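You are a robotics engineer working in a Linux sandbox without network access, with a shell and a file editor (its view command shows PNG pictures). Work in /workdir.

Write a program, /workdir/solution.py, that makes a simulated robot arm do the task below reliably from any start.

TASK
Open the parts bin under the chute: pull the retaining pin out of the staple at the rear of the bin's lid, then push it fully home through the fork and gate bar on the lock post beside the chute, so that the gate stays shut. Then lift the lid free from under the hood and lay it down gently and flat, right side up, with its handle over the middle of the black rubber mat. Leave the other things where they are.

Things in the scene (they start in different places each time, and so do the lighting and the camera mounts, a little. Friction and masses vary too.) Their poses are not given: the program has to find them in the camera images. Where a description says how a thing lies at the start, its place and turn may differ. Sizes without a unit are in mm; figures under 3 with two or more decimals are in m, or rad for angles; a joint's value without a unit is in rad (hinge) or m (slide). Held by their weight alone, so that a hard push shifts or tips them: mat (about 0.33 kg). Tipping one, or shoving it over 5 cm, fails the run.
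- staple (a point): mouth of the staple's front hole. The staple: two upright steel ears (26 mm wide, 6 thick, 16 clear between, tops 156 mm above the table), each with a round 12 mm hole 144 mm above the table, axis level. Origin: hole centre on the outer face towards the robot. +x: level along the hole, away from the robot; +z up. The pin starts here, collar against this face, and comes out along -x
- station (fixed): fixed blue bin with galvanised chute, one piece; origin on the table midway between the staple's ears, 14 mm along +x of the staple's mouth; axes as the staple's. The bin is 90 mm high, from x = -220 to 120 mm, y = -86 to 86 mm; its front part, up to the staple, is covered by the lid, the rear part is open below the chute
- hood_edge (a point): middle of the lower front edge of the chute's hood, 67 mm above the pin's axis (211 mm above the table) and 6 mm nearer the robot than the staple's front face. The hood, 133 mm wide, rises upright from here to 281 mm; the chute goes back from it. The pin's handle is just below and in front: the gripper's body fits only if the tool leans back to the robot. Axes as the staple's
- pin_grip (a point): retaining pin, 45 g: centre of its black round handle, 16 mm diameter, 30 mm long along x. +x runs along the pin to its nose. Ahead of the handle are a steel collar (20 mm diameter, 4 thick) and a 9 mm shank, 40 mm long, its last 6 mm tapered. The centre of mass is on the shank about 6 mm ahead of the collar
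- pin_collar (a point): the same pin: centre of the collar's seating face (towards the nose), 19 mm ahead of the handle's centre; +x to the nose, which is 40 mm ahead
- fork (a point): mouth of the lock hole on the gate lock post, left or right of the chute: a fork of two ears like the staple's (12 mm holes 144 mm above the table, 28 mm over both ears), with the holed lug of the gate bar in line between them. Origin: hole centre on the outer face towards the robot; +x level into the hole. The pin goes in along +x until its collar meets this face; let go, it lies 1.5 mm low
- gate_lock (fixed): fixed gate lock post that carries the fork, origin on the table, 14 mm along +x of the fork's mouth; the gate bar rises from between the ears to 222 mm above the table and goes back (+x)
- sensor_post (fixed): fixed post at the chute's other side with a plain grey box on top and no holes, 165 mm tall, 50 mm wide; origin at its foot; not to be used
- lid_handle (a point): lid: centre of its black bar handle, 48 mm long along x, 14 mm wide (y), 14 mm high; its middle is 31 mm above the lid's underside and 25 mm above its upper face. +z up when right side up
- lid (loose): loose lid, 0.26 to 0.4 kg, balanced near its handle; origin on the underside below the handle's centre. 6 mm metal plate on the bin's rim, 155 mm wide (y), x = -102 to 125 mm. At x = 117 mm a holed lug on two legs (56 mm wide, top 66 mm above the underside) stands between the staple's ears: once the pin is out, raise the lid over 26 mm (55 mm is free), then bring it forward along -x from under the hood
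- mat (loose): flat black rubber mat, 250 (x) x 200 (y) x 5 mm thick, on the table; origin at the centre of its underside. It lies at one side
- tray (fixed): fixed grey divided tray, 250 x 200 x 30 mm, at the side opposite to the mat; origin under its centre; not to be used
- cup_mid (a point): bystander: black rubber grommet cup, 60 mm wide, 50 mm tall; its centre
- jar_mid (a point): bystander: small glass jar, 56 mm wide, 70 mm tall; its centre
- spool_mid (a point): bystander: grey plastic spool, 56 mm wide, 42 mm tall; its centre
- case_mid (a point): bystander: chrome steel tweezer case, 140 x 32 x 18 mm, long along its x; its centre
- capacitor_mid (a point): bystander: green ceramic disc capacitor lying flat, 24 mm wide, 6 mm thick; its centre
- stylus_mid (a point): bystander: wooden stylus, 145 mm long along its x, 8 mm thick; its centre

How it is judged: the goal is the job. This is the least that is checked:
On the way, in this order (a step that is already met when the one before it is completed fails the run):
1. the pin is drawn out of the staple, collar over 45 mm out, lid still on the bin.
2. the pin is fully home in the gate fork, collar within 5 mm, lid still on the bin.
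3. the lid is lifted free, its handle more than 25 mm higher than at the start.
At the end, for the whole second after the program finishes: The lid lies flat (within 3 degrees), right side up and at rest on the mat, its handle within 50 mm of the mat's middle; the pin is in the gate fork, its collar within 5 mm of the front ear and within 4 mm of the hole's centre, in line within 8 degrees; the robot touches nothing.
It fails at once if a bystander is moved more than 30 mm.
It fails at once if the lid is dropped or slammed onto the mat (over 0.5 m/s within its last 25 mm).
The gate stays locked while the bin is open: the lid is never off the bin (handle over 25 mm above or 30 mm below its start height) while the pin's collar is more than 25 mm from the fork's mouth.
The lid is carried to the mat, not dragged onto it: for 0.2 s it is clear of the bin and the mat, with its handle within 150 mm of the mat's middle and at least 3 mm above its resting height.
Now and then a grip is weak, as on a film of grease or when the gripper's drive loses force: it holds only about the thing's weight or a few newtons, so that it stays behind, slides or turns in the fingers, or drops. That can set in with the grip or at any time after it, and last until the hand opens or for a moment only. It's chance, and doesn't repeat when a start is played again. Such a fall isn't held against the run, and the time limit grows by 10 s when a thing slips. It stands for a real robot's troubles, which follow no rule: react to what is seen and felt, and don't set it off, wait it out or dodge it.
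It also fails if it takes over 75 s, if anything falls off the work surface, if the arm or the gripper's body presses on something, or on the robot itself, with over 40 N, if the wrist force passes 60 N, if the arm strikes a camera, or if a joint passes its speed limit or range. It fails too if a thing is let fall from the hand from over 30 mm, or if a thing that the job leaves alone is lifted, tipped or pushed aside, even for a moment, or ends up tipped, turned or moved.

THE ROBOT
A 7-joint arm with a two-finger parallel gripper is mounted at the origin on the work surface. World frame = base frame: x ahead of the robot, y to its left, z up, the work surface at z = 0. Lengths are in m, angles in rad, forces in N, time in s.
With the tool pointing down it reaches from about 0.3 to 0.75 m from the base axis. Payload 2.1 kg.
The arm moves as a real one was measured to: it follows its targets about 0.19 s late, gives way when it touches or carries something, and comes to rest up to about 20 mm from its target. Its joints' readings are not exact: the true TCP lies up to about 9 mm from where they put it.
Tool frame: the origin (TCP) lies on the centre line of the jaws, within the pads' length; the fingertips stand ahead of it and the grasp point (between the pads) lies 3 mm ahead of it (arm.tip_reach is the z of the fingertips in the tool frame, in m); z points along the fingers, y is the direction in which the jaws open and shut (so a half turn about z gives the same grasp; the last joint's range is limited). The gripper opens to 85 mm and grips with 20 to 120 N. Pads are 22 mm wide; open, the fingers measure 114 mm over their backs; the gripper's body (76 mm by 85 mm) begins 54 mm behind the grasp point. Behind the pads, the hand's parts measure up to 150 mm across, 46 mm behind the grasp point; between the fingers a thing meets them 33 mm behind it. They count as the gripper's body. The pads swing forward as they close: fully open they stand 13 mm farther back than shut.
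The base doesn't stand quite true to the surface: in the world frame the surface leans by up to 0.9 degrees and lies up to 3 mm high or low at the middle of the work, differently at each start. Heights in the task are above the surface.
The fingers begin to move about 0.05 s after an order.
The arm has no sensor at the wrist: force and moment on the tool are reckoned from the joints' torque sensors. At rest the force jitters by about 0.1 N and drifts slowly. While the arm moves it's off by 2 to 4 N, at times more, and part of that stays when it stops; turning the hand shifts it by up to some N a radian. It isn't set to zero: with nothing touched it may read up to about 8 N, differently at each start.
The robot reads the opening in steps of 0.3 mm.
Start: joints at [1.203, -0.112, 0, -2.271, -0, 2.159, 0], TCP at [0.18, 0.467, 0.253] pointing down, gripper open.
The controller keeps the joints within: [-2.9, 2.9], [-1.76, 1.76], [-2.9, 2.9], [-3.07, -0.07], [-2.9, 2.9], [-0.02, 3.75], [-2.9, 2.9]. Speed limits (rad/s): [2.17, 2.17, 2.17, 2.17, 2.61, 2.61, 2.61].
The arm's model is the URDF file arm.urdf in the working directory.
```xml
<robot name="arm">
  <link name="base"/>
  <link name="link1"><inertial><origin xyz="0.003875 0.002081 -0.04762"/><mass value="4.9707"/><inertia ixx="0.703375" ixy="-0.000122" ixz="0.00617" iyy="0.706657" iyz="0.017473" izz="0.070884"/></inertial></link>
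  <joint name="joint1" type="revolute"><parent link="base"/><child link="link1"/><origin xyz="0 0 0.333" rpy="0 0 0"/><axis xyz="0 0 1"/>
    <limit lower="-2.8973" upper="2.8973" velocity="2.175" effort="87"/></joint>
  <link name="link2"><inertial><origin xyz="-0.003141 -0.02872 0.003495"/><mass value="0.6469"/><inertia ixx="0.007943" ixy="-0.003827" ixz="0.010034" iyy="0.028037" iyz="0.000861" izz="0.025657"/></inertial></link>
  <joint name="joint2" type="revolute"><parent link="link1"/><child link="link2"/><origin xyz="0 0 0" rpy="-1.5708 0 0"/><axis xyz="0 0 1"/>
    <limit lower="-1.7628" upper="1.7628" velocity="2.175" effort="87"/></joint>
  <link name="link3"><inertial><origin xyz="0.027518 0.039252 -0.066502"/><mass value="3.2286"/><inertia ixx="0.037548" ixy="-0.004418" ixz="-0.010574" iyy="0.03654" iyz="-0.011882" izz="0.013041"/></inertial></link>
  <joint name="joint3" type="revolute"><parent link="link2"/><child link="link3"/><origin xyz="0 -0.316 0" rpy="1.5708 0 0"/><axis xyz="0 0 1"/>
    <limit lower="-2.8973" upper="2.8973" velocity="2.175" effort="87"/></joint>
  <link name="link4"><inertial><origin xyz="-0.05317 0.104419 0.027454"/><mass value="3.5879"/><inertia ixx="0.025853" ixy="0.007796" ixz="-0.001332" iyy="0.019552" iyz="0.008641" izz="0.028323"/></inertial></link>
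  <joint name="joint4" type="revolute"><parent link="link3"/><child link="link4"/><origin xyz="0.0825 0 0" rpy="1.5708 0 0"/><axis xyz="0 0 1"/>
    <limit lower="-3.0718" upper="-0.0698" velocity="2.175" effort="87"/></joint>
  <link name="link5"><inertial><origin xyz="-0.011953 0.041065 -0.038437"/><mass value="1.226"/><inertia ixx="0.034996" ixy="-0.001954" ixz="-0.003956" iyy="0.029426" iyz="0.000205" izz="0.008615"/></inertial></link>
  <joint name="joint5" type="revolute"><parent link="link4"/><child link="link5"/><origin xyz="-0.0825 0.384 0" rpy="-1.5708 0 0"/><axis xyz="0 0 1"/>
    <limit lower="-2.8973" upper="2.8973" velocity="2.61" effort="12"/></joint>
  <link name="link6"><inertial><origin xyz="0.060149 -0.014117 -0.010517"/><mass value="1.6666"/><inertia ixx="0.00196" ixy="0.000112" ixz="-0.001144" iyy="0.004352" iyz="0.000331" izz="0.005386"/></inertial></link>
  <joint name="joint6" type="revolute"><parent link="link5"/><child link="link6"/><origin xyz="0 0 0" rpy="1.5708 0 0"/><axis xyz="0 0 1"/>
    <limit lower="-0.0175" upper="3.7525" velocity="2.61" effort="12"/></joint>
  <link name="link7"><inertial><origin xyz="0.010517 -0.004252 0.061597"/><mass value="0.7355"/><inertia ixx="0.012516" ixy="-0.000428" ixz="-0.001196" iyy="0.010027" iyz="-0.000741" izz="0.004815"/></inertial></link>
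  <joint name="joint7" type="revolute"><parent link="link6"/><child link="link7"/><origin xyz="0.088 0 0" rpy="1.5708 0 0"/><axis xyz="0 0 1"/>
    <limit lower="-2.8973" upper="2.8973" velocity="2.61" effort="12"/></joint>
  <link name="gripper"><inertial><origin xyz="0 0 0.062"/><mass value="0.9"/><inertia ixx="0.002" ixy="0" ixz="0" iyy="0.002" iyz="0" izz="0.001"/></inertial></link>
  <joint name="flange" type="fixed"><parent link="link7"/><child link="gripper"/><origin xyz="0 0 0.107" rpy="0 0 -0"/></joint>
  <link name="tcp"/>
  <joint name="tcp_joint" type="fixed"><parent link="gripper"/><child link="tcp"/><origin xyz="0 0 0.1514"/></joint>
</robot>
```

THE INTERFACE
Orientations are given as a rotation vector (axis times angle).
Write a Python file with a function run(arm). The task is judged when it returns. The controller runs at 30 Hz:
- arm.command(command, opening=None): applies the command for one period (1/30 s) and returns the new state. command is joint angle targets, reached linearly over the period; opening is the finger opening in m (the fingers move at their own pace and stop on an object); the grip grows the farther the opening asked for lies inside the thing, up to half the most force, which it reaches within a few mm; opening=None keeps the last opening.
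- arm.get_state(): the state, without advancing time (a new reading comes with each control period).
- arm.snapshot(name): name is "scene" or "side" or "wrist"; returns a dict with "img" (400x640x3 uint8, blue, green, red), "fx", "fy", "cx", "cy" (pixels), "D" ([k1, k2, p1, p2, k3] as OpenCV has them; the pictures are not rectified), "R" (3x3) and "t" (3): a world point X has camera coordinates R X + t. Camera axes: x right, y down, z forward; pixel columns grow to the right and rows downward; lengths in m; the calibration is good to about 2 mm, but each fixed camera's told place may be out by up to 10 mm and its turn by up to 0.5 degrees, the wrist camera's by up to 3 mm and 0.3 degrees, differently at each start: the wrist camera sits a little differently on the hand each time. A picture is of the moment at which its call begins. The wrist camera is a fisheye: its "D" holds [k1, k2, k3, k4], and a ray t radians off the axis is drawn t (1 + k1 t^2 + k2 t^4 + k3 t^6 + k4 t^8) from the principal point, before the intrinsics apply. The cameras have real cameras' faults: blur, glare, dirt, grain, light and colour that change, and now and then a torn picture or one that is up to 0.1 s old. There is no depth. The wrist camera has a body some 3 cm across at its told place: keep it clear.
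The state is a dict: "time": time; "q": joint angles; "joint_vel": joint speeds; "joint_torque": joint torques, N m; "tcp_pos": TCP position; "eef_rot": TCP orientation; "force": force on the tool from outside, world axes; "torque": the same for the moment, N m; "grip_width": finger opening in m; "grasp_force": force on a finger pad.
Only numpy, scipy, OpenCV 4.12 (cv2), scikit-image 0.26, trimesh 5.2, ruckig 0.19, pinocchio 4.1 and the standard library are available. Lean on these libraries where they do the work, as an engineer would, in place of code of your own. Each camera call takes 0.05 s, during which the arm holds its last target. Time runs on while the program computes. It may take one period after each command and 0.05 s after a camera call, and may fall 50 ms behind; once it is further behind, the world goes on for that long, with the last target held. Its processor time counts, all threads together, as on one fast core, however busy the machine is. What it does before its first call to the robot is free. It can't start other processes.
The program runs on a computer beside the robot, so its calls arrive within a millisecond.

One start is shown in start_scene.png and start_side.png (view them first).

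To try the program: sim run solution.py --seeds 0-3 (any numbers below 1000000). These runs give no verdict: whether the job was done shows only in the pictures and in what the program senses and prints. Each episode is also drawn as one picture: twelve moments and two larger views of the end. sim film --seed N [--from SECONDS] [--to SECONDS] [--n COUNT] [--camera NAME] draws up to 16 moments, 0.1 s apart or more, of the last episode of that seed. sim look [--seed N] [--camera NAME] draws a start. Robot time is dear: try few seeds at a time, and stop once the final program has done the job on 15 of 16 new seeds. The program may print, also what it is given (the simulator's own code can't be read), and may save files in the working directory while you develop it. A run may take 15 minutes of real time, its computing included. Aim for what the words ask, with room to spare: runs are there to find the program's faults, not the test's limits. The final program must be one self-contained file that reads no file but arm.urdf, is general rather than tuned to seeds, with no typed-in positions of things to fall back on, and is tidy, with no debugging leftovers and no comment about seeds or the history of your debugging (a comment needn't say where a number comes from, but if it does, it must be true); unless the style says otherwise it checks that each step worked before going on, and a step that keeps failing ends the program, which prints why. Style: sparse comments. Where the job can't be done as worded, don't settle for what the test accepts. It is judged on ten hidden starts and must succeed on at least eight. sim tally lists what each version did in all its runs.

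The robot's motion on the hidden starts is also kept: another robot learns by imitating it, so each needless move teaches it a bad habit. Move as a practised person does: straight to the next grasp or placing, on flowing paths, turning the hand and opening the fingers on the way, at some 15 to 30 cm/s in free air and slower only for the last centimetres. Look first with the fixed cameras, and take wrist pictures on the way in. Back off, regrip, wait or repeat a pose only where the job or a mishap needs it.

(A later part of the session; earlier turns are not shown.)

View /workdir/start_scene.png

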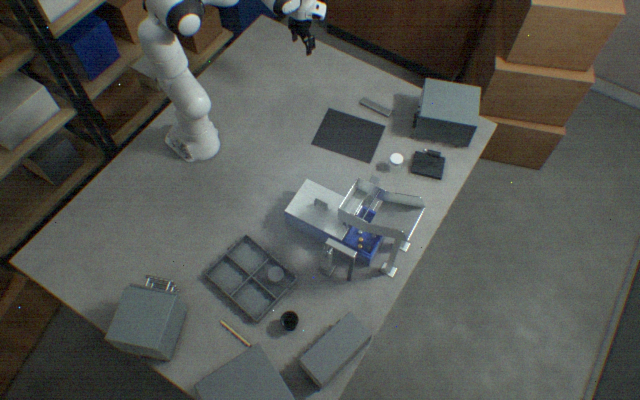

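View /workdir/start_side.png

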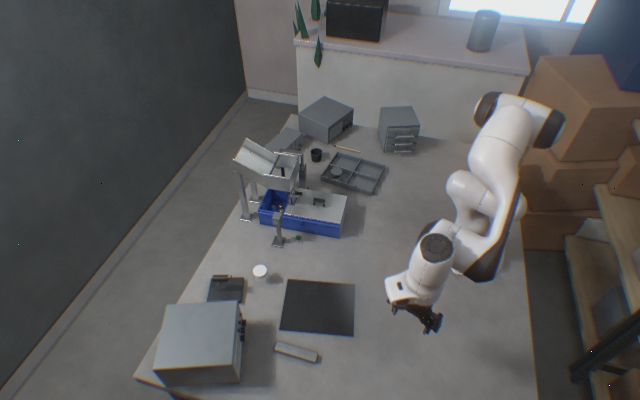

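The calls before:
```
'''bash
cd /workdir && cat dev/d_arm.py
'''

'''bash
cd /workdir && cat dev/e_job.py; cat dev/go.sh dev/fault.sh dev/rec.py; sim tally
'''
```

```text
# ---------------------------------------------------------------- motion

# The arm behaves as a joint spring plus a spring at the flange, with dry friction and a dead time.
JOINT_STIFFNESS = np.diag([40., 30, 50, 25, 35, 25, 10])
JOINT_DAMPING = np.diag([5.3, 7.3, 5.2, 5.5, 3.5, 2, 1])
FLANGE_STIFFNESS = np.diag([400.] * 3 + [15] * 3)
FLANGE_DAMPING = np.diag([37.] * 3 + [2] * 3)
FRICTION = np.array([.86, .8, .79, .87, .67, .92, .47])
ROTOR_INERTIA = np.array([.2, .3, .19, .19, .075, .04, .05])
FEEDBACK = np.array([.9, .9, .9, .9, .6, .7, .5])
LEAD = 3 * TICK
STALL = .15  # after a longer gap between commands the arm starts afresh
PINCH = .012  # poses are those of the point this far ahead of the TCP
TURN_RATE = .7
FORCE_LIMIT = 16


def hand_pose(point, yaw, lean=0., roll=None):
    """(x, y, z, yaw, outward slant, sideways slant) of a hand leaning back from a level axis.

    With no roll given, the hand rolls about that axis until it points along the arm's own plane.
    Joints 3 and 5 then stay still, clear of the shoulder's and the wrist's singularities.
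    """
    bearing = np.arctan2(point[1], point[0])
    turn = np.clip(wrap(yaw - bearing), -2.7, 2.7)
    if roll is None:
        slants = np.clip(np.sin(lean) / np.cos(turn), -.9, .9), 0
    else:
        slants = (euler(roll, 0, turn) @ [np.sin(lean), 0, -np.cos(lean)])[:2]
    return np.r_[point, bearing + turn, slants]


def tool_rotation(pose):
    x, y, _, yaw, out, side = pose
    z = euler(0, 0, np.arctan2(y, x)) @ [out, side, -np.sqrt(1 - out ** 2 - side ** 2)]
    jaws = np.cross(z, [np.cos(yaw), np.sin(yaw), 0])
    jaws /= np.linalg.norm(jaws)
    return np.column_stack([np.cross(jaws, z), jaws, z])


def shifted(pose, offset):
    return np.r_[pose[:3] + offset, pose[3:]]


def smooth_ramp(t, span, blend):
    """A ramp from 0 to 1 over `span` seconds, averaged over a Hann window of `blend` seconds."""
    def integral(t):
        u = np.clip(t / blend, 0, 1)
        return blend * (u * u / 2 + (np.cos(2 * np.pi * u) - 1) / (4 * np.pi ** 2)) + np.maximum(t - blend, 0)
    return (integral(t) - integral(t - span)) / span


class Robot:
    """Follows hand poses, with the arm's lag and friction made up for."""

    def __init__(self, arm, model):
        self.arm, self.model, self.data = arm, model, model.createData()
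        self.tcp, self.flange = model.getFrameId("tcp"), model.getFrameId("gripper")
        self.state = arm.get_state()
        self.bias = np.zeros(7)
        self.opening, self.load, self.leg = None, 0., 0.
        rot, point = self.hand()
        self.pose = hand_pose(point, heading(rot))
        self.plan = [(self.state["time"], np.array(self.state["q"]))]

    def hand(self):
        rot = Rotation.from_rotvec(self.state["eef_rot"]).as_matrix()
        return rot, self.state["tcp_pos"] + PINCH * rot[:, 2]

    def ease(self):
        """Stop pressing: ask for the place that the hand is in."""
        self.pose = np.r_[self.hand()[1], self.pose[3:]]
        self.plan = [(self.state["time"], self.solve(self.pose, self.plan[-1][1]))]

    def jacobian(self, q, frame):
        return pinocchio.computeFrameJacobian(self.model, self.data, q, frame, pinocchio.LOCAL_WORLD_ALIGNED)

    def solve(self, pose, q):
        """Joint 3 stays at zero. Roll gives way where it would cost much of joint 5."""
        free = [0, 1, 3, 4, 5, 6]
        rot, q = tool_rotation(pose), q * np.isin(range(7), free)
        tcp = pose[:3] - PINCH * rot[:, 2]
        weight = np.diag([100., 100, 100, 1, 20, 20])
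        weight[3:, 3:] = weight[3:, 3:] @ euler(0, 0, -pose[3])
        twist = .2 * np.eye(7)[4]
        for _ in range(4):
            jac = self.jacobian(q, self.tcp)
            now = pinocchio.updateFramePlacement(self.model, self.data, self.tcp)
            error = np.r_[tcp - now.translation, pinocchio.log3(rot @ now.rotation.T)]
            q[free] += np.linalg.lstsq(np.vstack([weight @ jac, twist])[:, free], np.r_[weight @ error, -twist @ q])[0]
        if np.any(q < self.model.lowerPositionLimit + .03) or np.any(q > self.model.upperPositionLimit - .03):
            raise Failure("the pose needed is out of the joints' range")
        return q

    def planned(self, t):
        times, joints = zip(*self.plan)
        return np.array([np.interp(t, times, j) for j in np.array(joints).T])

    def step(self, pose, soft=False, pause=0.):
        """One period towards `pose`. `soft` is for contact; `pause` is a hold that will follow."""
        now = self.state["time"]
        due = now + LEAD + TICK + pause / 2
        last_time, last_q = self.plan[-1]
        if due - last_time > STALL:
            self.plan.append((due - TICK, last_q))
        change = self.solve(pose, last_q) - last_q
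        most = .7 * self.model.velocityLimit * (due - self.plan[-1][0])
        q = last_q + change / max(1, np.abs(change / most).max())
        self.pose, self.plan = pose, self.plan[-12:] + [(due, q)]
        before, q, after = (self.planned(due - k * TICK) for k in (2, 1, 0))
        v, a = (after - before) / (2 * TICK), np.clip((after - 2 * q + before) / TICK ** 2, -4, 4)
        error = self.planned(now) - self.state["q"]
        speed = (self.planned(now + TICK / 2) - self.planned(now - TICK / 2)) / TICK
        coming = error + .07 * (speed - self.state["joint_vel"])
        jac = self.jacobian(q, self.flange)
        stiffness = JOINT_STIFFNESS + jac.T @ FLANGE_STIFFNESS @ jac
        if not soft:
            self.bias = np.clip(self.bias + 3 * TICK * stiffness @ np.clip(error, -.004, .004), -4, 4)
        torque = pinocchio.rnea(self.model, self.data, q, v, a).copy()
        torque += ROTOR_INERTIA * a - pinocchio.computeGeneralizedGravity(self.model, self.data, q)
        torque += (JOINT_DAMPING + jac.T @ FLANGE_DAMPING @ jac) @ v + jac[2] * self.load
        torque += .85 * FRICTION * np.tanh((v + 3 * coming) / .008) + self.bias
        self.state = self.arm.command(q + np.linalg.solve(stiffness, torque) + FEEDBACK * coming, self.opening)

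    def picture(self):
        state = self.state
        cam = self.arm.snapshot("wrist")
        twist = self.jacobian(np.array(state["q"]), self.tcp) @ state["joint_vel"]
        cam.update(velocity=twist[:3] + np.cross(twist[3:], eye(cam) - state["tcp_pos"]), spin=twist[3:],
                   opening=state["grip_width"], edges=edge_image(cam["img"]))
        return cam

    def follow(self, route, speeds, blend=.5, settle=0., look=None, look_from=0., soft=None, stop=None):
        """Flow through the poses of `route()`, which may change as `look(picture)` sees more.

        `self.leg` counts the legs done. Returns True if `stop(push)` ended the move, where `push`
        is the force that has lately come on the hand. A mishap brakes the arm and is raised again.
        """
        start, points = self.pose, np.array(route())
        legs = np.diff(np.vstack([start, points]), axis=0)
        spans = np.maximum(np.linalg.norm(legs[:, :3], axis=1) / speeds,
                           np.linalg.norm(legs[:, 3:], axis=1) / TURN_RATE) + 1e-3
        begins = np.cumsum(spans) - spans
        end = spans.sum() + blend + settle
        t, rate, looked, mishap = 0., 1., -1., None
        easing, goal, usual = points, points, np.array(self.state["force"])
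        while t < end and rate > 0:
            began = self.state["time"]
            looking = look is not None and mishap is None and t - looked >= .24 and t >= look_from * spans[0]
            pause = .05 * looking
            shares = smooth_ramp(t + rate * (TICK + pause / 2) - begins, spans, blend)
            self.leg = shares.sum()
            easing = easing + .3 * np.clip(np.array(route()) - easing, -.04, .04)
            goal = goal + .3 * (easing - goal)
            self.step(start + shares @ np.diff(np.vstack([start, goal]), axis=0), bool(soft and soft()), pause)
            push = self.state["force"] - usual
            usual = usual + .04 * np.clip(push, -2, 2)
            try:
                if stop is not None and mishap is None and stop(push):
                    self.ease()
                    return True
                if looking:
                    looked = t
                    look(self.picture())
            except Mishap as error:
                mishap = error
            self.state = self.arm.get_state()
            if np.linalg.norm(push) > FORCE_LIMIT:
                self.ease()
                for _ in range(8):
                    self.step(self.pose, soft=True)
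                raise Mishap("the hand met something")
            passed = self.state["time"] - began
            if passed > STALL:
                t, rate, passed = t + rate * TICK, .2, 0
            t += rate * passed
            rate = min(1, rate + passed / .25 * (-1 if mishap else 1))
        if mishap:
            raise mishap
        return False

    def hold(self, seconds, **options):
        pose = self.pose
        return self.follow(lambda: [pose], [1.], blend=seconds, **options)

    def grip(self, width):
        """Shut the fingers on a thing of about this width."""
        self.opening = 0.
        for _ in range(20):
            self.step(self.pose, soft=True)
            if self.state["grasp_force"] > 45:
                break
        self.step(self.pose, soft=True)
        if self.state["grasp_force"] < 30 or abs(self.state["grip_width"] - width) > .0045:
            raise Mishap("no firm grip")

    def release(self):
        self.opening, self.load = OPEN, 0.
        for _ in range(20):
            self.step(self.pose, soft=True)
            if self.state["grip_width"] > .028:
                break

    def holding(self):
        return self.opening == 0 and self.state["grip_width"] > .008
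```

```text
# ---------------------------------------------------------------- the job

OPEN = .04
LEAN = .6
LID_WEIGHT = 3.
PIN_SET_BACK = .005  # the pinch is this far behind the handle's centre, clear of the collar
PIN_PLAY = np.array([0, 0, .0015])
CARRY_HEIGHT = .163  # of the lid's handle: 42 mm up, between staple and hood
ATTEMPTS = 4
# Corners and edges of the half-open hand and its camera, about the pinch in the tool's frame.
HAND_POINTS = MM * np.vstack([grid([-11, 11], [-24, 24], [8, -12]), grid([-14, 14], [-38, 38], [-28]),
                              grid([-20, 20], [-66, -40, 0, 40, 66], [-52, -80]),
                              grid([-38, 0, 38], [-43, 0, 43], [-63, -100, -150]),
                              grid([-88, -55], [-20, 20], [-112, -150])])


def between_pads(thing):
    """The held thing's axis as the pads set it: square to the jaws, at whatever pitch it has."""
    return Thing(thing.shape, thing.origin, euler(np.pi, -lean_of(thing), 0).T, thing.parent)


def lean_of(held):
    return np.arctan2(held.rot[2, 0], held.rot[0, 0])


def shift_between(a, b, lever):
    return np.linalg.norm(a.origin - b.origin + lever * (a.rot[:, 0] - b.rot[:, 0]))


def attitude(rot):
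    return pinocchio.rpy.matrixToRpy(np.array(rot))


class Job:
    def __init__(self, arm, model):
        self.robot = Robot(arm, model)
        self.held = self.suspect = None
        self.slipped = False
        self.centres = []  # of the pads, as the wrist camera sees them
        for _ in range(3):
            cams = [arm.snapshot("scene"), arm.snapshot("side")]
            station, mat = find_station(cams), find_mat(cams)
            if station is not None and mat is not None:
                break
        else:
            raise Failure("the fixed cameras do not show the bin and the mat")
        self.tracker = tracker = Tracker(station)
        self.mat = Thing(MAT_SHAPE, np.r_[tracker.local(BIN, np.r_[mat[:2], 0])[:2], .005],
                         euler(0, 0, mat[2] - station[2]), tracker.frame)
        self.robot.state = arm.get_state()

    def where(self):
        return self.tracker.local(BIN, self.robot.pose[:3])

    def over(self, local, lean=LEAN, part=BIN):
        return hand_pose(self.tracker.point(part, local), self.tracker.yaw(part), lean)

    def moved_to(self, local):
        return np.r_[self.tracker.point(BIN, local), self.robot.pose[3:]]

    def take(self, thing, spread):
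        """Fix the gripped thing in the hand's frame; the picture shows how the pads centred it."""
        robot = self.robot
        guess = between_pads(thing.at(*thing.pose(), robot.hand))
        seen, share = guess.fit(robot.picture(), spread, held=True)
        self.held = between_pads(seen) if share > .5 else guess
        self.suspect, self.slipped, self.centres = None, False, []
        robot.state = robot.arm.get_state()

    def notice(self, seen, lever, tolerance):
        """Believe that the held thing has moved once two pictures running say so."""
        if seen is None or shift_between(seen, self.held, lever) < tolerance:
            self.suspect = None
        elif self.suspect is None:
            self.suspect = seen
        else:
            self.held, self.suspect, self.slipped = between_pads(seen), None, True

    def search_hand(self, cam, slides, rises, pitches, spread):
        rot, origin = self.held.pose()
        rots, offsets = every_pose(grid(slides, [0], rises), [0], pitches, [0])
        return self.held.locate(cam, rot @ rots, origin + offsets @ rot.T, spread, held=True, tries=2)[0]

    def still_held(self, name):
        if not self.robot.holding():
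            raise Mishap(f"the {name} slipped out of the fingers")

    # ------------------------------------------------------------ pin

    def pin_in(self, part):
        return Thing(PIN_IN_HOLE, PIN_HOME, parent=lambda: self.tracker.frame(part))

    def pin_pose(self, part, out, rise=0., aside=0.):
        """Hand pose that holds the pin in line with a hole, its collar `out` from the mouth."""
        centre = self.tracker.point(part, PIN_HOME + PIN_PLAY + [-out, aside, rise])
        lean = lean_of(self.held) + self.tracker.frame(part)[0][2, 0]
        pose = hand_pose(centre, self.tracker.yaw(part), lean)
        return hand_pose(centre - tool_rotation(pose) @ self.held.origin, pose[3], lean)

    def pin_out(self, part):
        return PIN_HOME[0] - self.tracker.local(part, self.held.pose()[1])[0]

    def watch_pin(self, cam):
        self.tracker.update(cam)
        seen, share = self.held.fit(cam, [.003, .0015, .001, 0, .08, 0], held=True)
        if share > .6:
            self.centres.append(seen.origin[1])
            self.held.origin[1] = np.median(self.centres)
        elif share < .5:
            seen, share = self.search_hand(cam, np.arange(-.012, .013, .003), np.arange(-.006, .005, .002),
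                                           np.arange(-.3, 1.2, .1), [.002, .0003, .001, 0, .05, 0])
        self.notice(seen if share > .6 else None, .059, .0045)

    def check_pin(self):
        self.still_held("pin")
        along = self.held.origin @ self.held.rot[:, 0]
        if not (-.1 < lean_of(self.held) < .85 and -.008 < along < .016):
            raise Mishap("the pin shifted in the fingers")

    def approach_pin(self):
        robot, tracker = self.robot, self.tracker
        pinch = PIN_HOME - [PIN_SET_BACK, 0, 0]
        stations = [pinch + [-.095, 0, .09], pinch + [-.022, 0, .026], pinch]
        sure = []

        def look(cam):
            tracker.update(cam)
            sure.append(min(tracker.seen[LID], tracker.seen[PIN]) > .6)

        def lost(_):
            return robot.leg > 1.7 and sum(sure[-3:]) < 1

        robot.opening = OPEN
        if robot.follow(lambda: [self.over(p) for p in stations], [.28, .13, .06], .55, .05, look, .8, stop=lost):
            tracker.widen()
            if not robot.hold(2, look=look, stop=lambda _: sum(sure[-3:]) > 1):
                raise Failure("the wrist camera does not show the pin in the staple")
            robot.follow(lambda: [self.over(p) for p in stations[1:]], [.1, .06], look=look)
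        if GATE not in tracker.parts and not robot.hold(2, look=look, stop=lambda _: GATE in tracker.parts):
            raise Failure("the wrist camera does not show the gate fork")
        tracker.parts.remove(PIN)

    def grip_pin(self, pin):
        self.held = None
        self.robot.grip(.015)
        self.take(Thing(PIN_HELD, pin.origin, pin.rot, pin.parent), [.0007, .002, .0005, 0, .01, 0])

    def carry_pin(self, hole):
        """From the staple, or from wherever the pin was picked up, to just before the fork."""
        robot, (x, y, _) = self.robot, self.where()
        if hole == BIN:
            out = self.pin_out(BIN)
            first, speeds = lambda: [self.pin_pose(BIN, out), self.pin_pose(BIN, .044), self.pin_pose(BIN, .06, .007),
                                     self.pin_pose(GATE, .06, .003)], [.05, .08, .1, .18]
        else:
            back = -tool_rotation(robot.pose)[:, 2]
            lifted = shifted(robot.pose, back * .06)
            high = self.moved_to([min(x, -.12), y + np.sign(y) * .03 * (abs(y) > .08), .19])
            first, speeds = lambda: [lifted, high, self.pin_pose(GATE, .08, .025)], [.12, .2, .18]
        robot.follow(lambda: first() + [self.pin_pose(GATE, .048)], speeds + [.05], .4, look=self.watch_pin,
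                     soft=lambda: hole == BIN and robot.leg < 1.9, stop=lambda _: self.check_pin())

    def insert_pin(self):
        robot, axis = self.robot, self.tracker.frame(GATE)[0][:, 0]

        def resisted(push):
            self.still_held("pin")
            return -push @ axis > (5 if self.pin_out(GATE) < .005 else 9)

        for attempt, (rise, aside) in enumerate(MM * np.array([(0, 0), (0, 0), (3, 0), (-3, 0), (0, 3), (0, -3)])):
            if attempt > 0:
                robot.follow(lambda: [self.pin_pose(GATE, .047, rise, aside)], [.05], .3, .3, self.watch_pin,
                             stop=lambda _: self.check_pin())
            out = self.pin_out(GATE)
            robot.follow(lambda: [self.pin_pose(GATE, min(out, .034), rise, aside), self.pin_pose(GATE, min(out, .008)),
                                  self.pin_pose(GATE, -.013)], [.035, .055, .025], .3, .3, self.watch_pin,
                         soft=lambda: self.pin_out(GATE) < .042, stop=resisted)
            if self.pin_out(GATE) < .012:
                return
            print("The pin missed the hole.")
        raise Mishap("the pin does not go into the fork")

    def leave_pin(self):
        """Let go and set off for the lid, checking on the way that the pin is home."""
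        robot, outs = self.robot, []
        robot.release()
        self.held = None

        def look(cam):
            self.tracker.update(cam)
            if robot.leg < 1:
                pin, share = self.pin_in(GATE).fit(cam, [.006, .001, .0007, 0, .03, .02])
                outs.append(PIN_HOME[0] - pin.origin[0] if share > .45 else np.inf)

        def check(_):
            if robot.leg > .9 and min(outs, default=np.inf) > .0035:
                raise Mishap("the pin is not home in the fork")

        away = PIN_HOME + [-.04, 0, .035]
        lean = min(LEAN, np.arcsin(robot.pose[4]))
        robot.follow(lambda: [self.over(away, lean, GATE), self.over(LID_HOME + [0, 0, .05], 0, LID),
                              self.over(LID_HOME - [0, 0, .004], 0, LID)], [.11, .2, .09], settle=.05, look=look,
                     stop=check)

    def put_pin_down(self):
        """Lay a badly held pin on the lid, beside its handle."""
        robot, (x, y, z) = self.robot, self.where()
        spot = np.array([-.175, np.copysign(.032, y), .2])
        route = [self.moved_to([min(x, -.1), y, z + .004]), self.moved_to([min(x, -.11), y, .2]),
                 self.over(spot, .3), self.over(spot - [0, 0, .09], .3)]
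        robot.follow(lambda: route, [.08, .15, .18, .06], soft=lambda: robot.leg > 3,
                     stop=lambda push: robot.leg > 3 and push[2] > 5 or not robot.holding())

    def pin_in_hole(self, cam, part):
        rot, origin = self.tracker.frame(part)
        outs, droops = grid(np.arange(0, .034, .002), np.arange(0, .5, .05)).T
        offsets = (outs + .019)[:, None] * np.c_[np.cos(droops), 0 * droops, np.sin(droops)]
        centres = (PIN_HOME + [.019, 0, 0] - offsets) @ rot.T + origin
        rots = rot @ Rotation.from_rotvec(np.outer(droops, [0, -1, 0])).as_matrix()
        fits = self.pin_in(part).locate(cam, rots, centres, [.002, .001, .0007, 0, .03, .03], tries=4)
        return [(*fits[0], part)]

    def pin_lying(self, cam, near, floor):
        """On its collar and its nose, on the lid or on the table."""
        tracker = self.tracker
        height = tracker.point(BIN, [-.1, self.where()[1], floor + .013])[2]
        spots = dark_spots(cam, [height], near, .2, cores=True)
        x, y, _ = tracker.local(BIN, spots).T
        rots, origins = every_pose(spots[(abs(y) > .03) | (x < -.035)], [0], [.16], np.arange(0, 2 * np.pi, .1))
        x, y, _ = tracker.local(BIN, origins + .025 * rots[:, :, 0]).T
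        free = ((abs(y) < .08) & (abs(x + .11) < .11)) == (floor > 0)
        for along in (-.01, .02, .04):
            free &= tracker.in_sight(tracker.x, cam, origins + along * rots[:, :, 0], tracker.parts)
        if not free.any():
            return []
        lying = Thing(PIN_LYING, near, parent=tracker.frame)
        fits = lying.locate(cam, rots[free], origins[free], [.003, .002, .0005, 0, .02, .06])
        return [(*fit, None) for fit in fits[:4]]

    def find_pin(self):
        """The pin, and the hole that it is in if any. A doubtful find needs a second view."""
        robot, tracker = self.robot, self.tracker
        x, y, z = self.where()
        near, doubtful = robot.pose[:3], []
        rise = [self.moved_to([min(x - .02, -.07), y, max(z + .03, .18)])]
        for side in tracker.x[10] * np.array([1, .55, 0, 1.3] if abs(y) > .07 else [0, .5, 1, -.5]):
            robot.follow(lambda: rise + [self.over([-.125, side, .215])], [.15] * (len(rise) + 1), settle=.3,
                         look=tracker.update)
            rise, cam = [], robot.picture()
            again = [(*pin.confirm(cam, [.001, .001, .001, 0, .02, .02]), merit, hole) for pin, merit, hole in doubtful]
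            sure = [(pin, (new + old) / 2, hole) for pin, new, old, hole in again if min(new, old) > .58]
            if not sure:
                doubtful = self.pin_in_hole(cam, BIN) + self.pin_in_hole(cam, GATE)
                if max(merit for _, merit, _ in doubtful) < .76:
                    doubtful += self.pin_lying(cam, near, .096) + self.pin_lying(cam, near, 0)
                sure = [find for find in doubtful if find[1] >= .76]
            robot.state = robot.arm.get_state()
            if sure:
                pin, _, hole = max(sure, key=lambda find: find[1])
                return pin, hole
        raise Failure("the pin is not to be seen")

    def free_way_in(self, pose):
        tracker, rot = self.tracker, tool_rotation(pose)
        points = np.vstack([pose[:3] + (HAND_POINTS - [0, 0, back]) @ rot.T for back in (0, .02, .04, .06)])
        x, y = tracker.x[9:11] / MM
        boxes = MM * np.array([(-222, 122, -87, 87, 0, 94), (-143, -91, -9, 9, 0, 130), (-16, 16, -30, 30, 0, 158),
                               (-22, 300, -69, 69, 209, 400), (x - 19, x + 110, y - 16, y + 16, 0, 224),
                               (-30, 30, -y - 32, -y + 32, 0, 167)])[:, None]
        local = tracker.local(BIN, points)
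        return not ((local > boxes[..., ::2]) & (local < boxes[..., 1::2])).all(-1).any()

    def regrip_pin(self, pin, hole):
        robot, tracker = self.robot, self.tracker

        def grasp(lean, roll):
            rot, centre = pin.pose()
            pose = hand_pose(centre - PIN_SET_BACK * rot[:, 0], heading(rot), lean, roll)
            if hole is None:
                tool = tool_rotation(pose)
                lowest = tracker.local(BIN, pose[:3] + HAND_POINTS @ tool.T)[:, 2].min()
                floor = .096 * (tracker.local(BIN, centre)[2] > .05)
                pose = shifted(pose, -tool[:, 2] * max(0, floor + .001 - lowest))
            return pose

        def look(cam):
            nonlocal pin
            tracker.update(cam)
            seen, share = pin.fit(cam, [.002, .002, .0007, 0, .02, .04])
            if share > .6 and np.linalg.norm(cam["velocity"]) < .12:
                pin = seen

        if hole is None:
            ways = sorted(grid(np.arange(-.6, .61, .2), np.arange(-.45, .46, .15)), key=lambda w: np.hypot(w[0] - .15, 1.5 * w[1]))
            way = next((w for w in ways if self.free_way_in(grasp(*w))), None)
            if way is None:
                raise Failure("the pin lies where the hand does not fit")
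            robot.opening = .032
        else:
            way = LEAN, None

        def route():
            pose = grasp(*way)
            back = -tool_rotation(pose)[:, 2]
            return [shifted(pose, back * max(.04, (.19 - pose[2]) / back[2])), shifted(pose, back * .03), pose]

        robot.follow(route, [.18, .15, .05], settle=.1, look=look, stop=lambda push: robot.leg > 2.6 and push[2] > 7)
        self.grip_pin(pin)

    def move_pin(self):
        self.approach_pin()
        pin, hole = self.pin_in(BIN), BIN
        for attempt in range(ATTEMPTS):
            try:
                if attempt == 0:
                    self.grip_pin(pin)
                else:
                    if self.held is not None and self.robot.holding():
                        self.put_pin_down()
                    self.held = None
                    self.robot.release()
                    pin, hole = self.find_pin()
                    self.regrip_pin(pin, hole)
                if hole != GATE:
                    self.carry_pin(hole)
                self.insert_pin()
                return self.leave_pin()
            except Mishap as mishap:
                print(f"Mishap: {mishap}.")
        raise Failure("the pin could not be brought home in the fork")

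    # ------------------------------------------------------------ lid

    def lid_pose(self, local, yaw):
        """Hand pose that holds the lid level, its handle at a point of the station's frame."""
        centre, lean = self.tracker.point(BIN, local), np.clip(lean_of(self.held), -.4, .4)
        lean = np.sign(lean) * max(abs(lean) - .04, 0)
        pose = hand_pose(centre, self.tracker.yaw() + yaw, lean, 0)
        return shifted(pose, -tool_rotation(pose) @ self.held.origin)

    def watch_lid(self, cam):
        seen, share = self.held.fit(cam, [.002, .0003, .004, .003, .06, .003], held=True)
        if share < .65:
            seen, share = self.search_hand(cam, [0], np.arange(-.016, .003, .002), np.arange(-.5, .51, .025),
                                           [.003, .0003, .002, .003, .02, .003])
        self.notice(seen if share > .7 else None, .1, .005)

    def refine_mat(self, cam):
        mat, share = self.mat.fit(cam, [.015, .015, .002, .004, .004, .05], reach=24)
        if share > .7:
            self.mat = mat

    def carry_lid(self):
        robot, tracker = self.robot, self.tracker
        rot, centre = self.held.pose()
        x, y, z = tracker.local(BIN, centre)
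        mat_x, mat_y, _ = self.mat.origin
        mat_yaw, rest = heading(self.mat.rot), self.mat.origin[2] + .031
        on_bin = abs(y) < .04 and x > -.2 and z > .11
        if on_bin:
            stations = [([x, y, CARRY_HEIGHT], 0, .08), ([-.207, y, CARRY_HEIGHT], 0, .15)]
        else:
            stations = [([x, y, max(z + .04, CARRY_HEIGHT * (abs(y) < .25))], wrap(heading(rot) - tracker.yaw()), .1)]
        if mat_x > -.19 and abs(y) < .25:
            stations.append(([-.2, np.copysign(.26, mat_y), .15], 0, .25))
        stations += [([mat_x, mat_y, rest + .095], mat_yaw, .25), ([mat_x, mat_y, rest + .018], mat_yaw, .15),
                     ([mat_x, mat_y, rest - .02], mat_yaw, .035)]
        last = len(stations) - 1

        def route():
            extra = [.03 * (self.slipped and on_bin < i < last - 1) for i in range(len(stations))]
            return [self.lid_pose(np.add(p, [0, 0, up]), yaw) for (p, yaw, _), up in zip(stations, extra)]

        def touched(push):
            self.still_held("lid")
            if on_bin and robot.leg < 1.3 and (self.slipped or robot.state["grasp_force"] < 20):
                raise Mishap("the lid slides in the fingers")
            return robot.leg > last - 1 and push[2] > 5

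        robot.load = LID_WEIGHT
        if not robot.follow(route, [s[2] for s in stations], .45, .3, self.watch_lid, stop=touched,
                            soft=lambda: robot.leg > last + .2):
            raise Mishap("the lid does not touch down on the mat")

    def put_lid_down(self):
        """Back on the bin if it has hardly left it, or else straight down."""
        robot, (x, y, z) = self.robot, self.where()
        if abs(y) < .04 and x > -.16:
            x, y = self.tracker.local(BIN, self.tracker.point(LID, LID_HOME))[:2]
        route = [self.moved_to([x, y, z]), self.moved_to([x, y, .02])]
        robot.follow(lambda: route, [.08, .05], soft=lambda: True,
                     stop=lambda push: push[2] > 5 or not robot.holding())

    def lid_on_mat(self, lid):
        rot, centre = lid.pose()
        mat_rot, middle = self.mat.pose()
        offset = (centre - middle) @ mat_rot
        return np.hypot(*offset[:2]) < .03 and abs(offset[2] - .031) < .015 and rot[:, 2] @ mat_rot[:, 2] > np.cos(.08)

    def leave_lid(self):
        robot, fits = self.robot, []
        lid = self.held.at(*self.held.pose(), world)
        robot.release()
        self.held = None
        up = shifted(robot.pose, [0, 0, .06])
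        robot.follow(lambda: [up], [.15], .4, .15,
                     lambda cam: fits.append(lid.fit(cam, [.004, .004, .004, .02, .03, .02])), .5)
        if not any(share > .7 and self.lid_on_mat(seen) for seen, share in fits):
            raise Mishap("the lid does not lie flat in the middle of the mat")

    def find_lid(self):
        """A lid that does not clearly lie flat needs a second view."""
        robot, tracker = self.robot, self.tracker
        x, y, z = self.where()
        near, yaw, doubtful = robot.pose[:3], robot.pose[3], []
        rise = [self.moved_to([x, y, max(.17, z)])]
        for back, side in ((0, .8 * y), (.04, .8 * y + np.copysign(.07, self.mat.origin[1])), (.06, .4 * y)):
            view = hand_pose(tracker.point(BIN, [min(x, -.13) - back, side, .22]), yaw, .35, 0)
            robot.follow(lambda: rise + [view], [.18] * (len(rise) + 1), settle=.3)
            rise, cam = [], robot.picture()
            again = [lid.confirm(cam, [.002, .002, .003, .02, .02, .02]) for lid in doubtful]
            sure = [fit for fit in again if fit[1] > .7]
            spots = dark_spots(cam, tracker.x[2] + np.arange(.03, .15, .012), near, .2)
            if not sure and len(spots):
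                tilts = np.arange(-.6, .61, .15)
                poses = every_pose(spots, tilts, tilts[1:-1], yaw + np.arange(-.45, .46, .15))
                fits = Thing(LID_SHAPE, near).locate(cam, *poses, [.005, .004, .008, .08, .08, .08], tries=20)
                fits = [lid.confirm(cam, [.002, .002, .004, .03, .03, .02]) for lid, _ in fits[:5]]
                doubtful = [lid for lid, merit in fits if merit > .65]
                sure = [(lid, merit) for lid, merit in fits if merit > .82 and lid.rot[2, 2] > np.cos(.08)]
            robot.state = robot.arm.get_state()
            if sure:
                return max(sure, key=lambda fit: fit[1])[0]
        raise Failure("the lid is not to be seen lying right side up")

    def reach_lid(self, lid):
        robot = self.robot

        def look(cam):
            nonlocal lid
            seen, share = lid.fit(cam, [.002, .002, .003, .02, .02, .02])
            if share > .7 and np.linalg.norm(cam["velocity"]) < .12:
                lid = seen

        def route():
            rot, centre = lid.pose()
            roll, pitch, yaw = attitude(rot)
            pose = hand_pose(centre - .004 * rot[:, 2], yaw, np.clip(-pitch, -.4, .4), np.clip(roll, -.6, .6))
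            return [shifted(pose, rot[:, 2] * .05), pose]

        robot.follow(route, [.18, .07], settle=.1, look=look, stop=lambda push: robot.leg > 1.7 and push[2] > 7)
        return lid

    def move_lid(self):
        robot, tracker = self.robot, self.tracker
        lid = Thing(LID_SHAPE, LID_HOME, parent=lambda: tracker.frame(LID))
        self.refine_mat(robot.picture())
        robot.state = robot.arm.get_state()
        carried = False
        for attempt in range(ATTEMPTS):
            try:
                if attempt > 0:
                    if self.held is not None and robot.holding():
                        self.put_lid_down()
                    self.held = None
                    robot.release()
                    lid = self.find_lid()
                    if carried and self.lid_on_mat(lid):
                        return
                    lid = self.reach_lid(lid)
                robot.grip(.0135)
                self.take(lid, [.001, .002, .001, 0, .01, 0])
                self.carry_lid()
                carried = True
                return self.leave_lid()
            except Mishap as mishap:
                print(f"Mishap: {mishap}.")
        raise Failure("the lid could not be laid on the mat")


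def run(arm):
    model = pinocchio.buildModelFromUrdf("arm.urdf")
    try:
        job = Job(arm, model)
        job.move_pin()
        job.move_lid()
        print("Done: the pin is in the fork and the lid is on the mat.")
    except (Failure, Mishap) as reason:
        print(f"Stopped: {reason}.")
cd /workdir; cat dev/[a-e]_*.py > solution.py; cat solution.py dev/rec.py $2 > dev/try.py
sim run dev/try.py --seeds $1 > /tmp/o.txt; grep -v 'key\|drawn, pic' /tmp/o.txt
python - <<'P'
import re,os
for s,k in re.findall(r'seed (\d+):.*?key (\d+)',open('/tmp/o.txt').read(),re.S): os.rename(f'data/k_{k}.pkl',f'data/run_{s}.pkl')
P
# usage: fault.sh seed "pin:(t0,dur,open)" "lid:(t0,dur,open)"
cat > /tmp/fault.py <<P
F={'pin':$2,'lid':$3};T0={}
def FAULT(s,o,shots):
    k='pin' if Rotation.from_rotvec(s['eef_rot']).as_matrix()[2,2]>-.9 else 'lid'
    if k=='lid' and not .012<s['grip_width']<.0131 and 'lid' not in T0: return o
    if o==0 and s['grasp_force']>45: T0.setdefault(k,s['time'])
    for k in T0:
        if F[k] and o==0 and 0<=s['time']-T0[k]-F[k][0]<F[k][1]: return F[k][2]
    return o
P
bash /workdir/dev/go.sh $1 /tmp/fault.py

_run=run
def FAULT(s,o,shots): return o
def run(arm):
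    import pickle,traceback
    np.set_printoptions(precision=1,suppress=True,linewidth=200)
    log=[];shots=[]
    _step=Robot.step
    def step(self,*a,**k):
        _step(self,*a,**k)
        s=dict(self.state);s['qd']=self.planned(s['time']);s['pose']=self.pose;s['op']=self.opening;log.append(s)
    Robot.step=step
    def wrap_(n):
        f=getattr(Job,n)
        def g(self,*a,**k):
            r=f(self,*a,**k);x=''
            if n=='insert_pin': x='out %.1f'%(self.pin_out(GATE)*1e3),np.array(self.centres[:9])*1e3
            if n=='find_pin': x=(self.tracker.local(BIN,r[0].pose()[1])*1e3,attitude(r[0].pose()[0])*57.3,r[1])
            if n=='find_lid': x=(self.tracker.local(BIN,r.pose()[1])*1e3,attitude(r.pose()[0])*57.3)
            if n=='lid_on_mat': x=((a[0].pose()[1]-self.mat.pose()[1])*1e3,r)
            if n=='notice':
                if self.suspect is None and not self.slipped: return r
                x=(self.suspect is not None,self.held.origin*1e3,round(lean_of(self.held),2))
            print('  %.1f'%self.robot.state['time'],n,x);return r
        setattr(Job,n,g);return f
    old={n:wrap_(n) for n in 'insert_pin find_pin find_lid lid_on_mat notice put_pin_down regrip_pin put_lid_down'.split()}
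    class A:
        tip_reach=arm.tip_reach
        def get_state(s): return arm.get_state()
        def command(s,q,opening=None): return arm.command(q,FAULT(arm.get_state(),opening,shots))
        def snapshot(s,n):
            st=arm.get_state();c=arm.snapshot(n);c['name']=n;c['state']=st;r=Rotation.from_rotvec(st['eef_rot']).as_matrix();c['hand']=(r,st['tcp_pos']+.012*r[:,2]);shots.append(c);return c
    try: _run(A())
    except Exception: print(traceback.format_exc())
    finally:
        Robot.step=_step
        for n,f in old.items(): setattr(Job,n,f)
        k=int(abs(shots[0]['t'].sum())*1e7)%100000;print('key',k)
        for c in shots: c.pop('edges',None)
        if len(shots)>75: shots[:]=[c for i,c in enumerate(shots) if i<2 or i%(len(shots)//50+1)==0 or np.linalg.norm(c['velocity'])<.004][:78]
        pickle.dump(dict(log=log,shots=shots),open(f'data/k_{k}.pkl','wb'))
versions 1-4: 30 runs
version 5, dev/try.py: 2 runs, on seeds 4-5; peak wrist force 10 N, highest fall 0 mm, largest shift of a thing to be left alone 0 mm
version 6, dev/try.py: 6 runs, on seeds 6-11; peak wrist force 14 N, highest fall 0 mm, largest shift of a thing to be left alone 0 mm
version 7, dev/try.py: 3 runs, on seeds 12-14; peak wrist force 13 N, highest fall 0 mm, largest shift of a thing to be left alone 0 mm
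version 8, dev/try.py: 1 runs, on seeds 14; peak wrist force 11 N, highest fall 0 mm, largest shift of a thing to be left alone 0 mm
version 9, dev/try.py: 1 runs, on seeds 15; peak wrist force 13 N, highest fall 55 mm, largest shift of a thing to be left alone 0 mm
version 10, dev/th.py: 1 runs, on seeds 0; peak wrist force 0 N, highest fall 0 mm, largest shift of a thing to be left alone 0 mm
version 11, dev/try.py: 1 runs, on seeds 16; peak wrist force 2 N, highest fall 21 mm, largest shift of a thing to be left alone 0 mm
version 12, dev/try.py: 1 runs, on seeds 17; peak wrist force 11 N, highest fall 122 mm, largest shift of a thing to be left alone 1 mm
version 13, dev/try.py: 1 runs, on seeds 16; peak wrist force 20 N, highest fall 21 mm, largest shift of a thing to be left alone 0 mm
version 14, dev/try.py: 1 runs, on seeds 18; peak wrist force 6 N, highest fall 25 mm, largest shift of a thing to be left alone 0 mm
version 15, dev/try.py: 1 runs, on seeds 18; peak wrist force 23 N, highest fall 61 mm, largest shift of a thing to be left alone 2 mm
version 16, dev/try.py: 1 runs, on seeds 19; peak wrist force 9 N, highest fall 36 mm, largest shift of a thing to be left alone 0 mm
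The program as it stands hasn't run.
```

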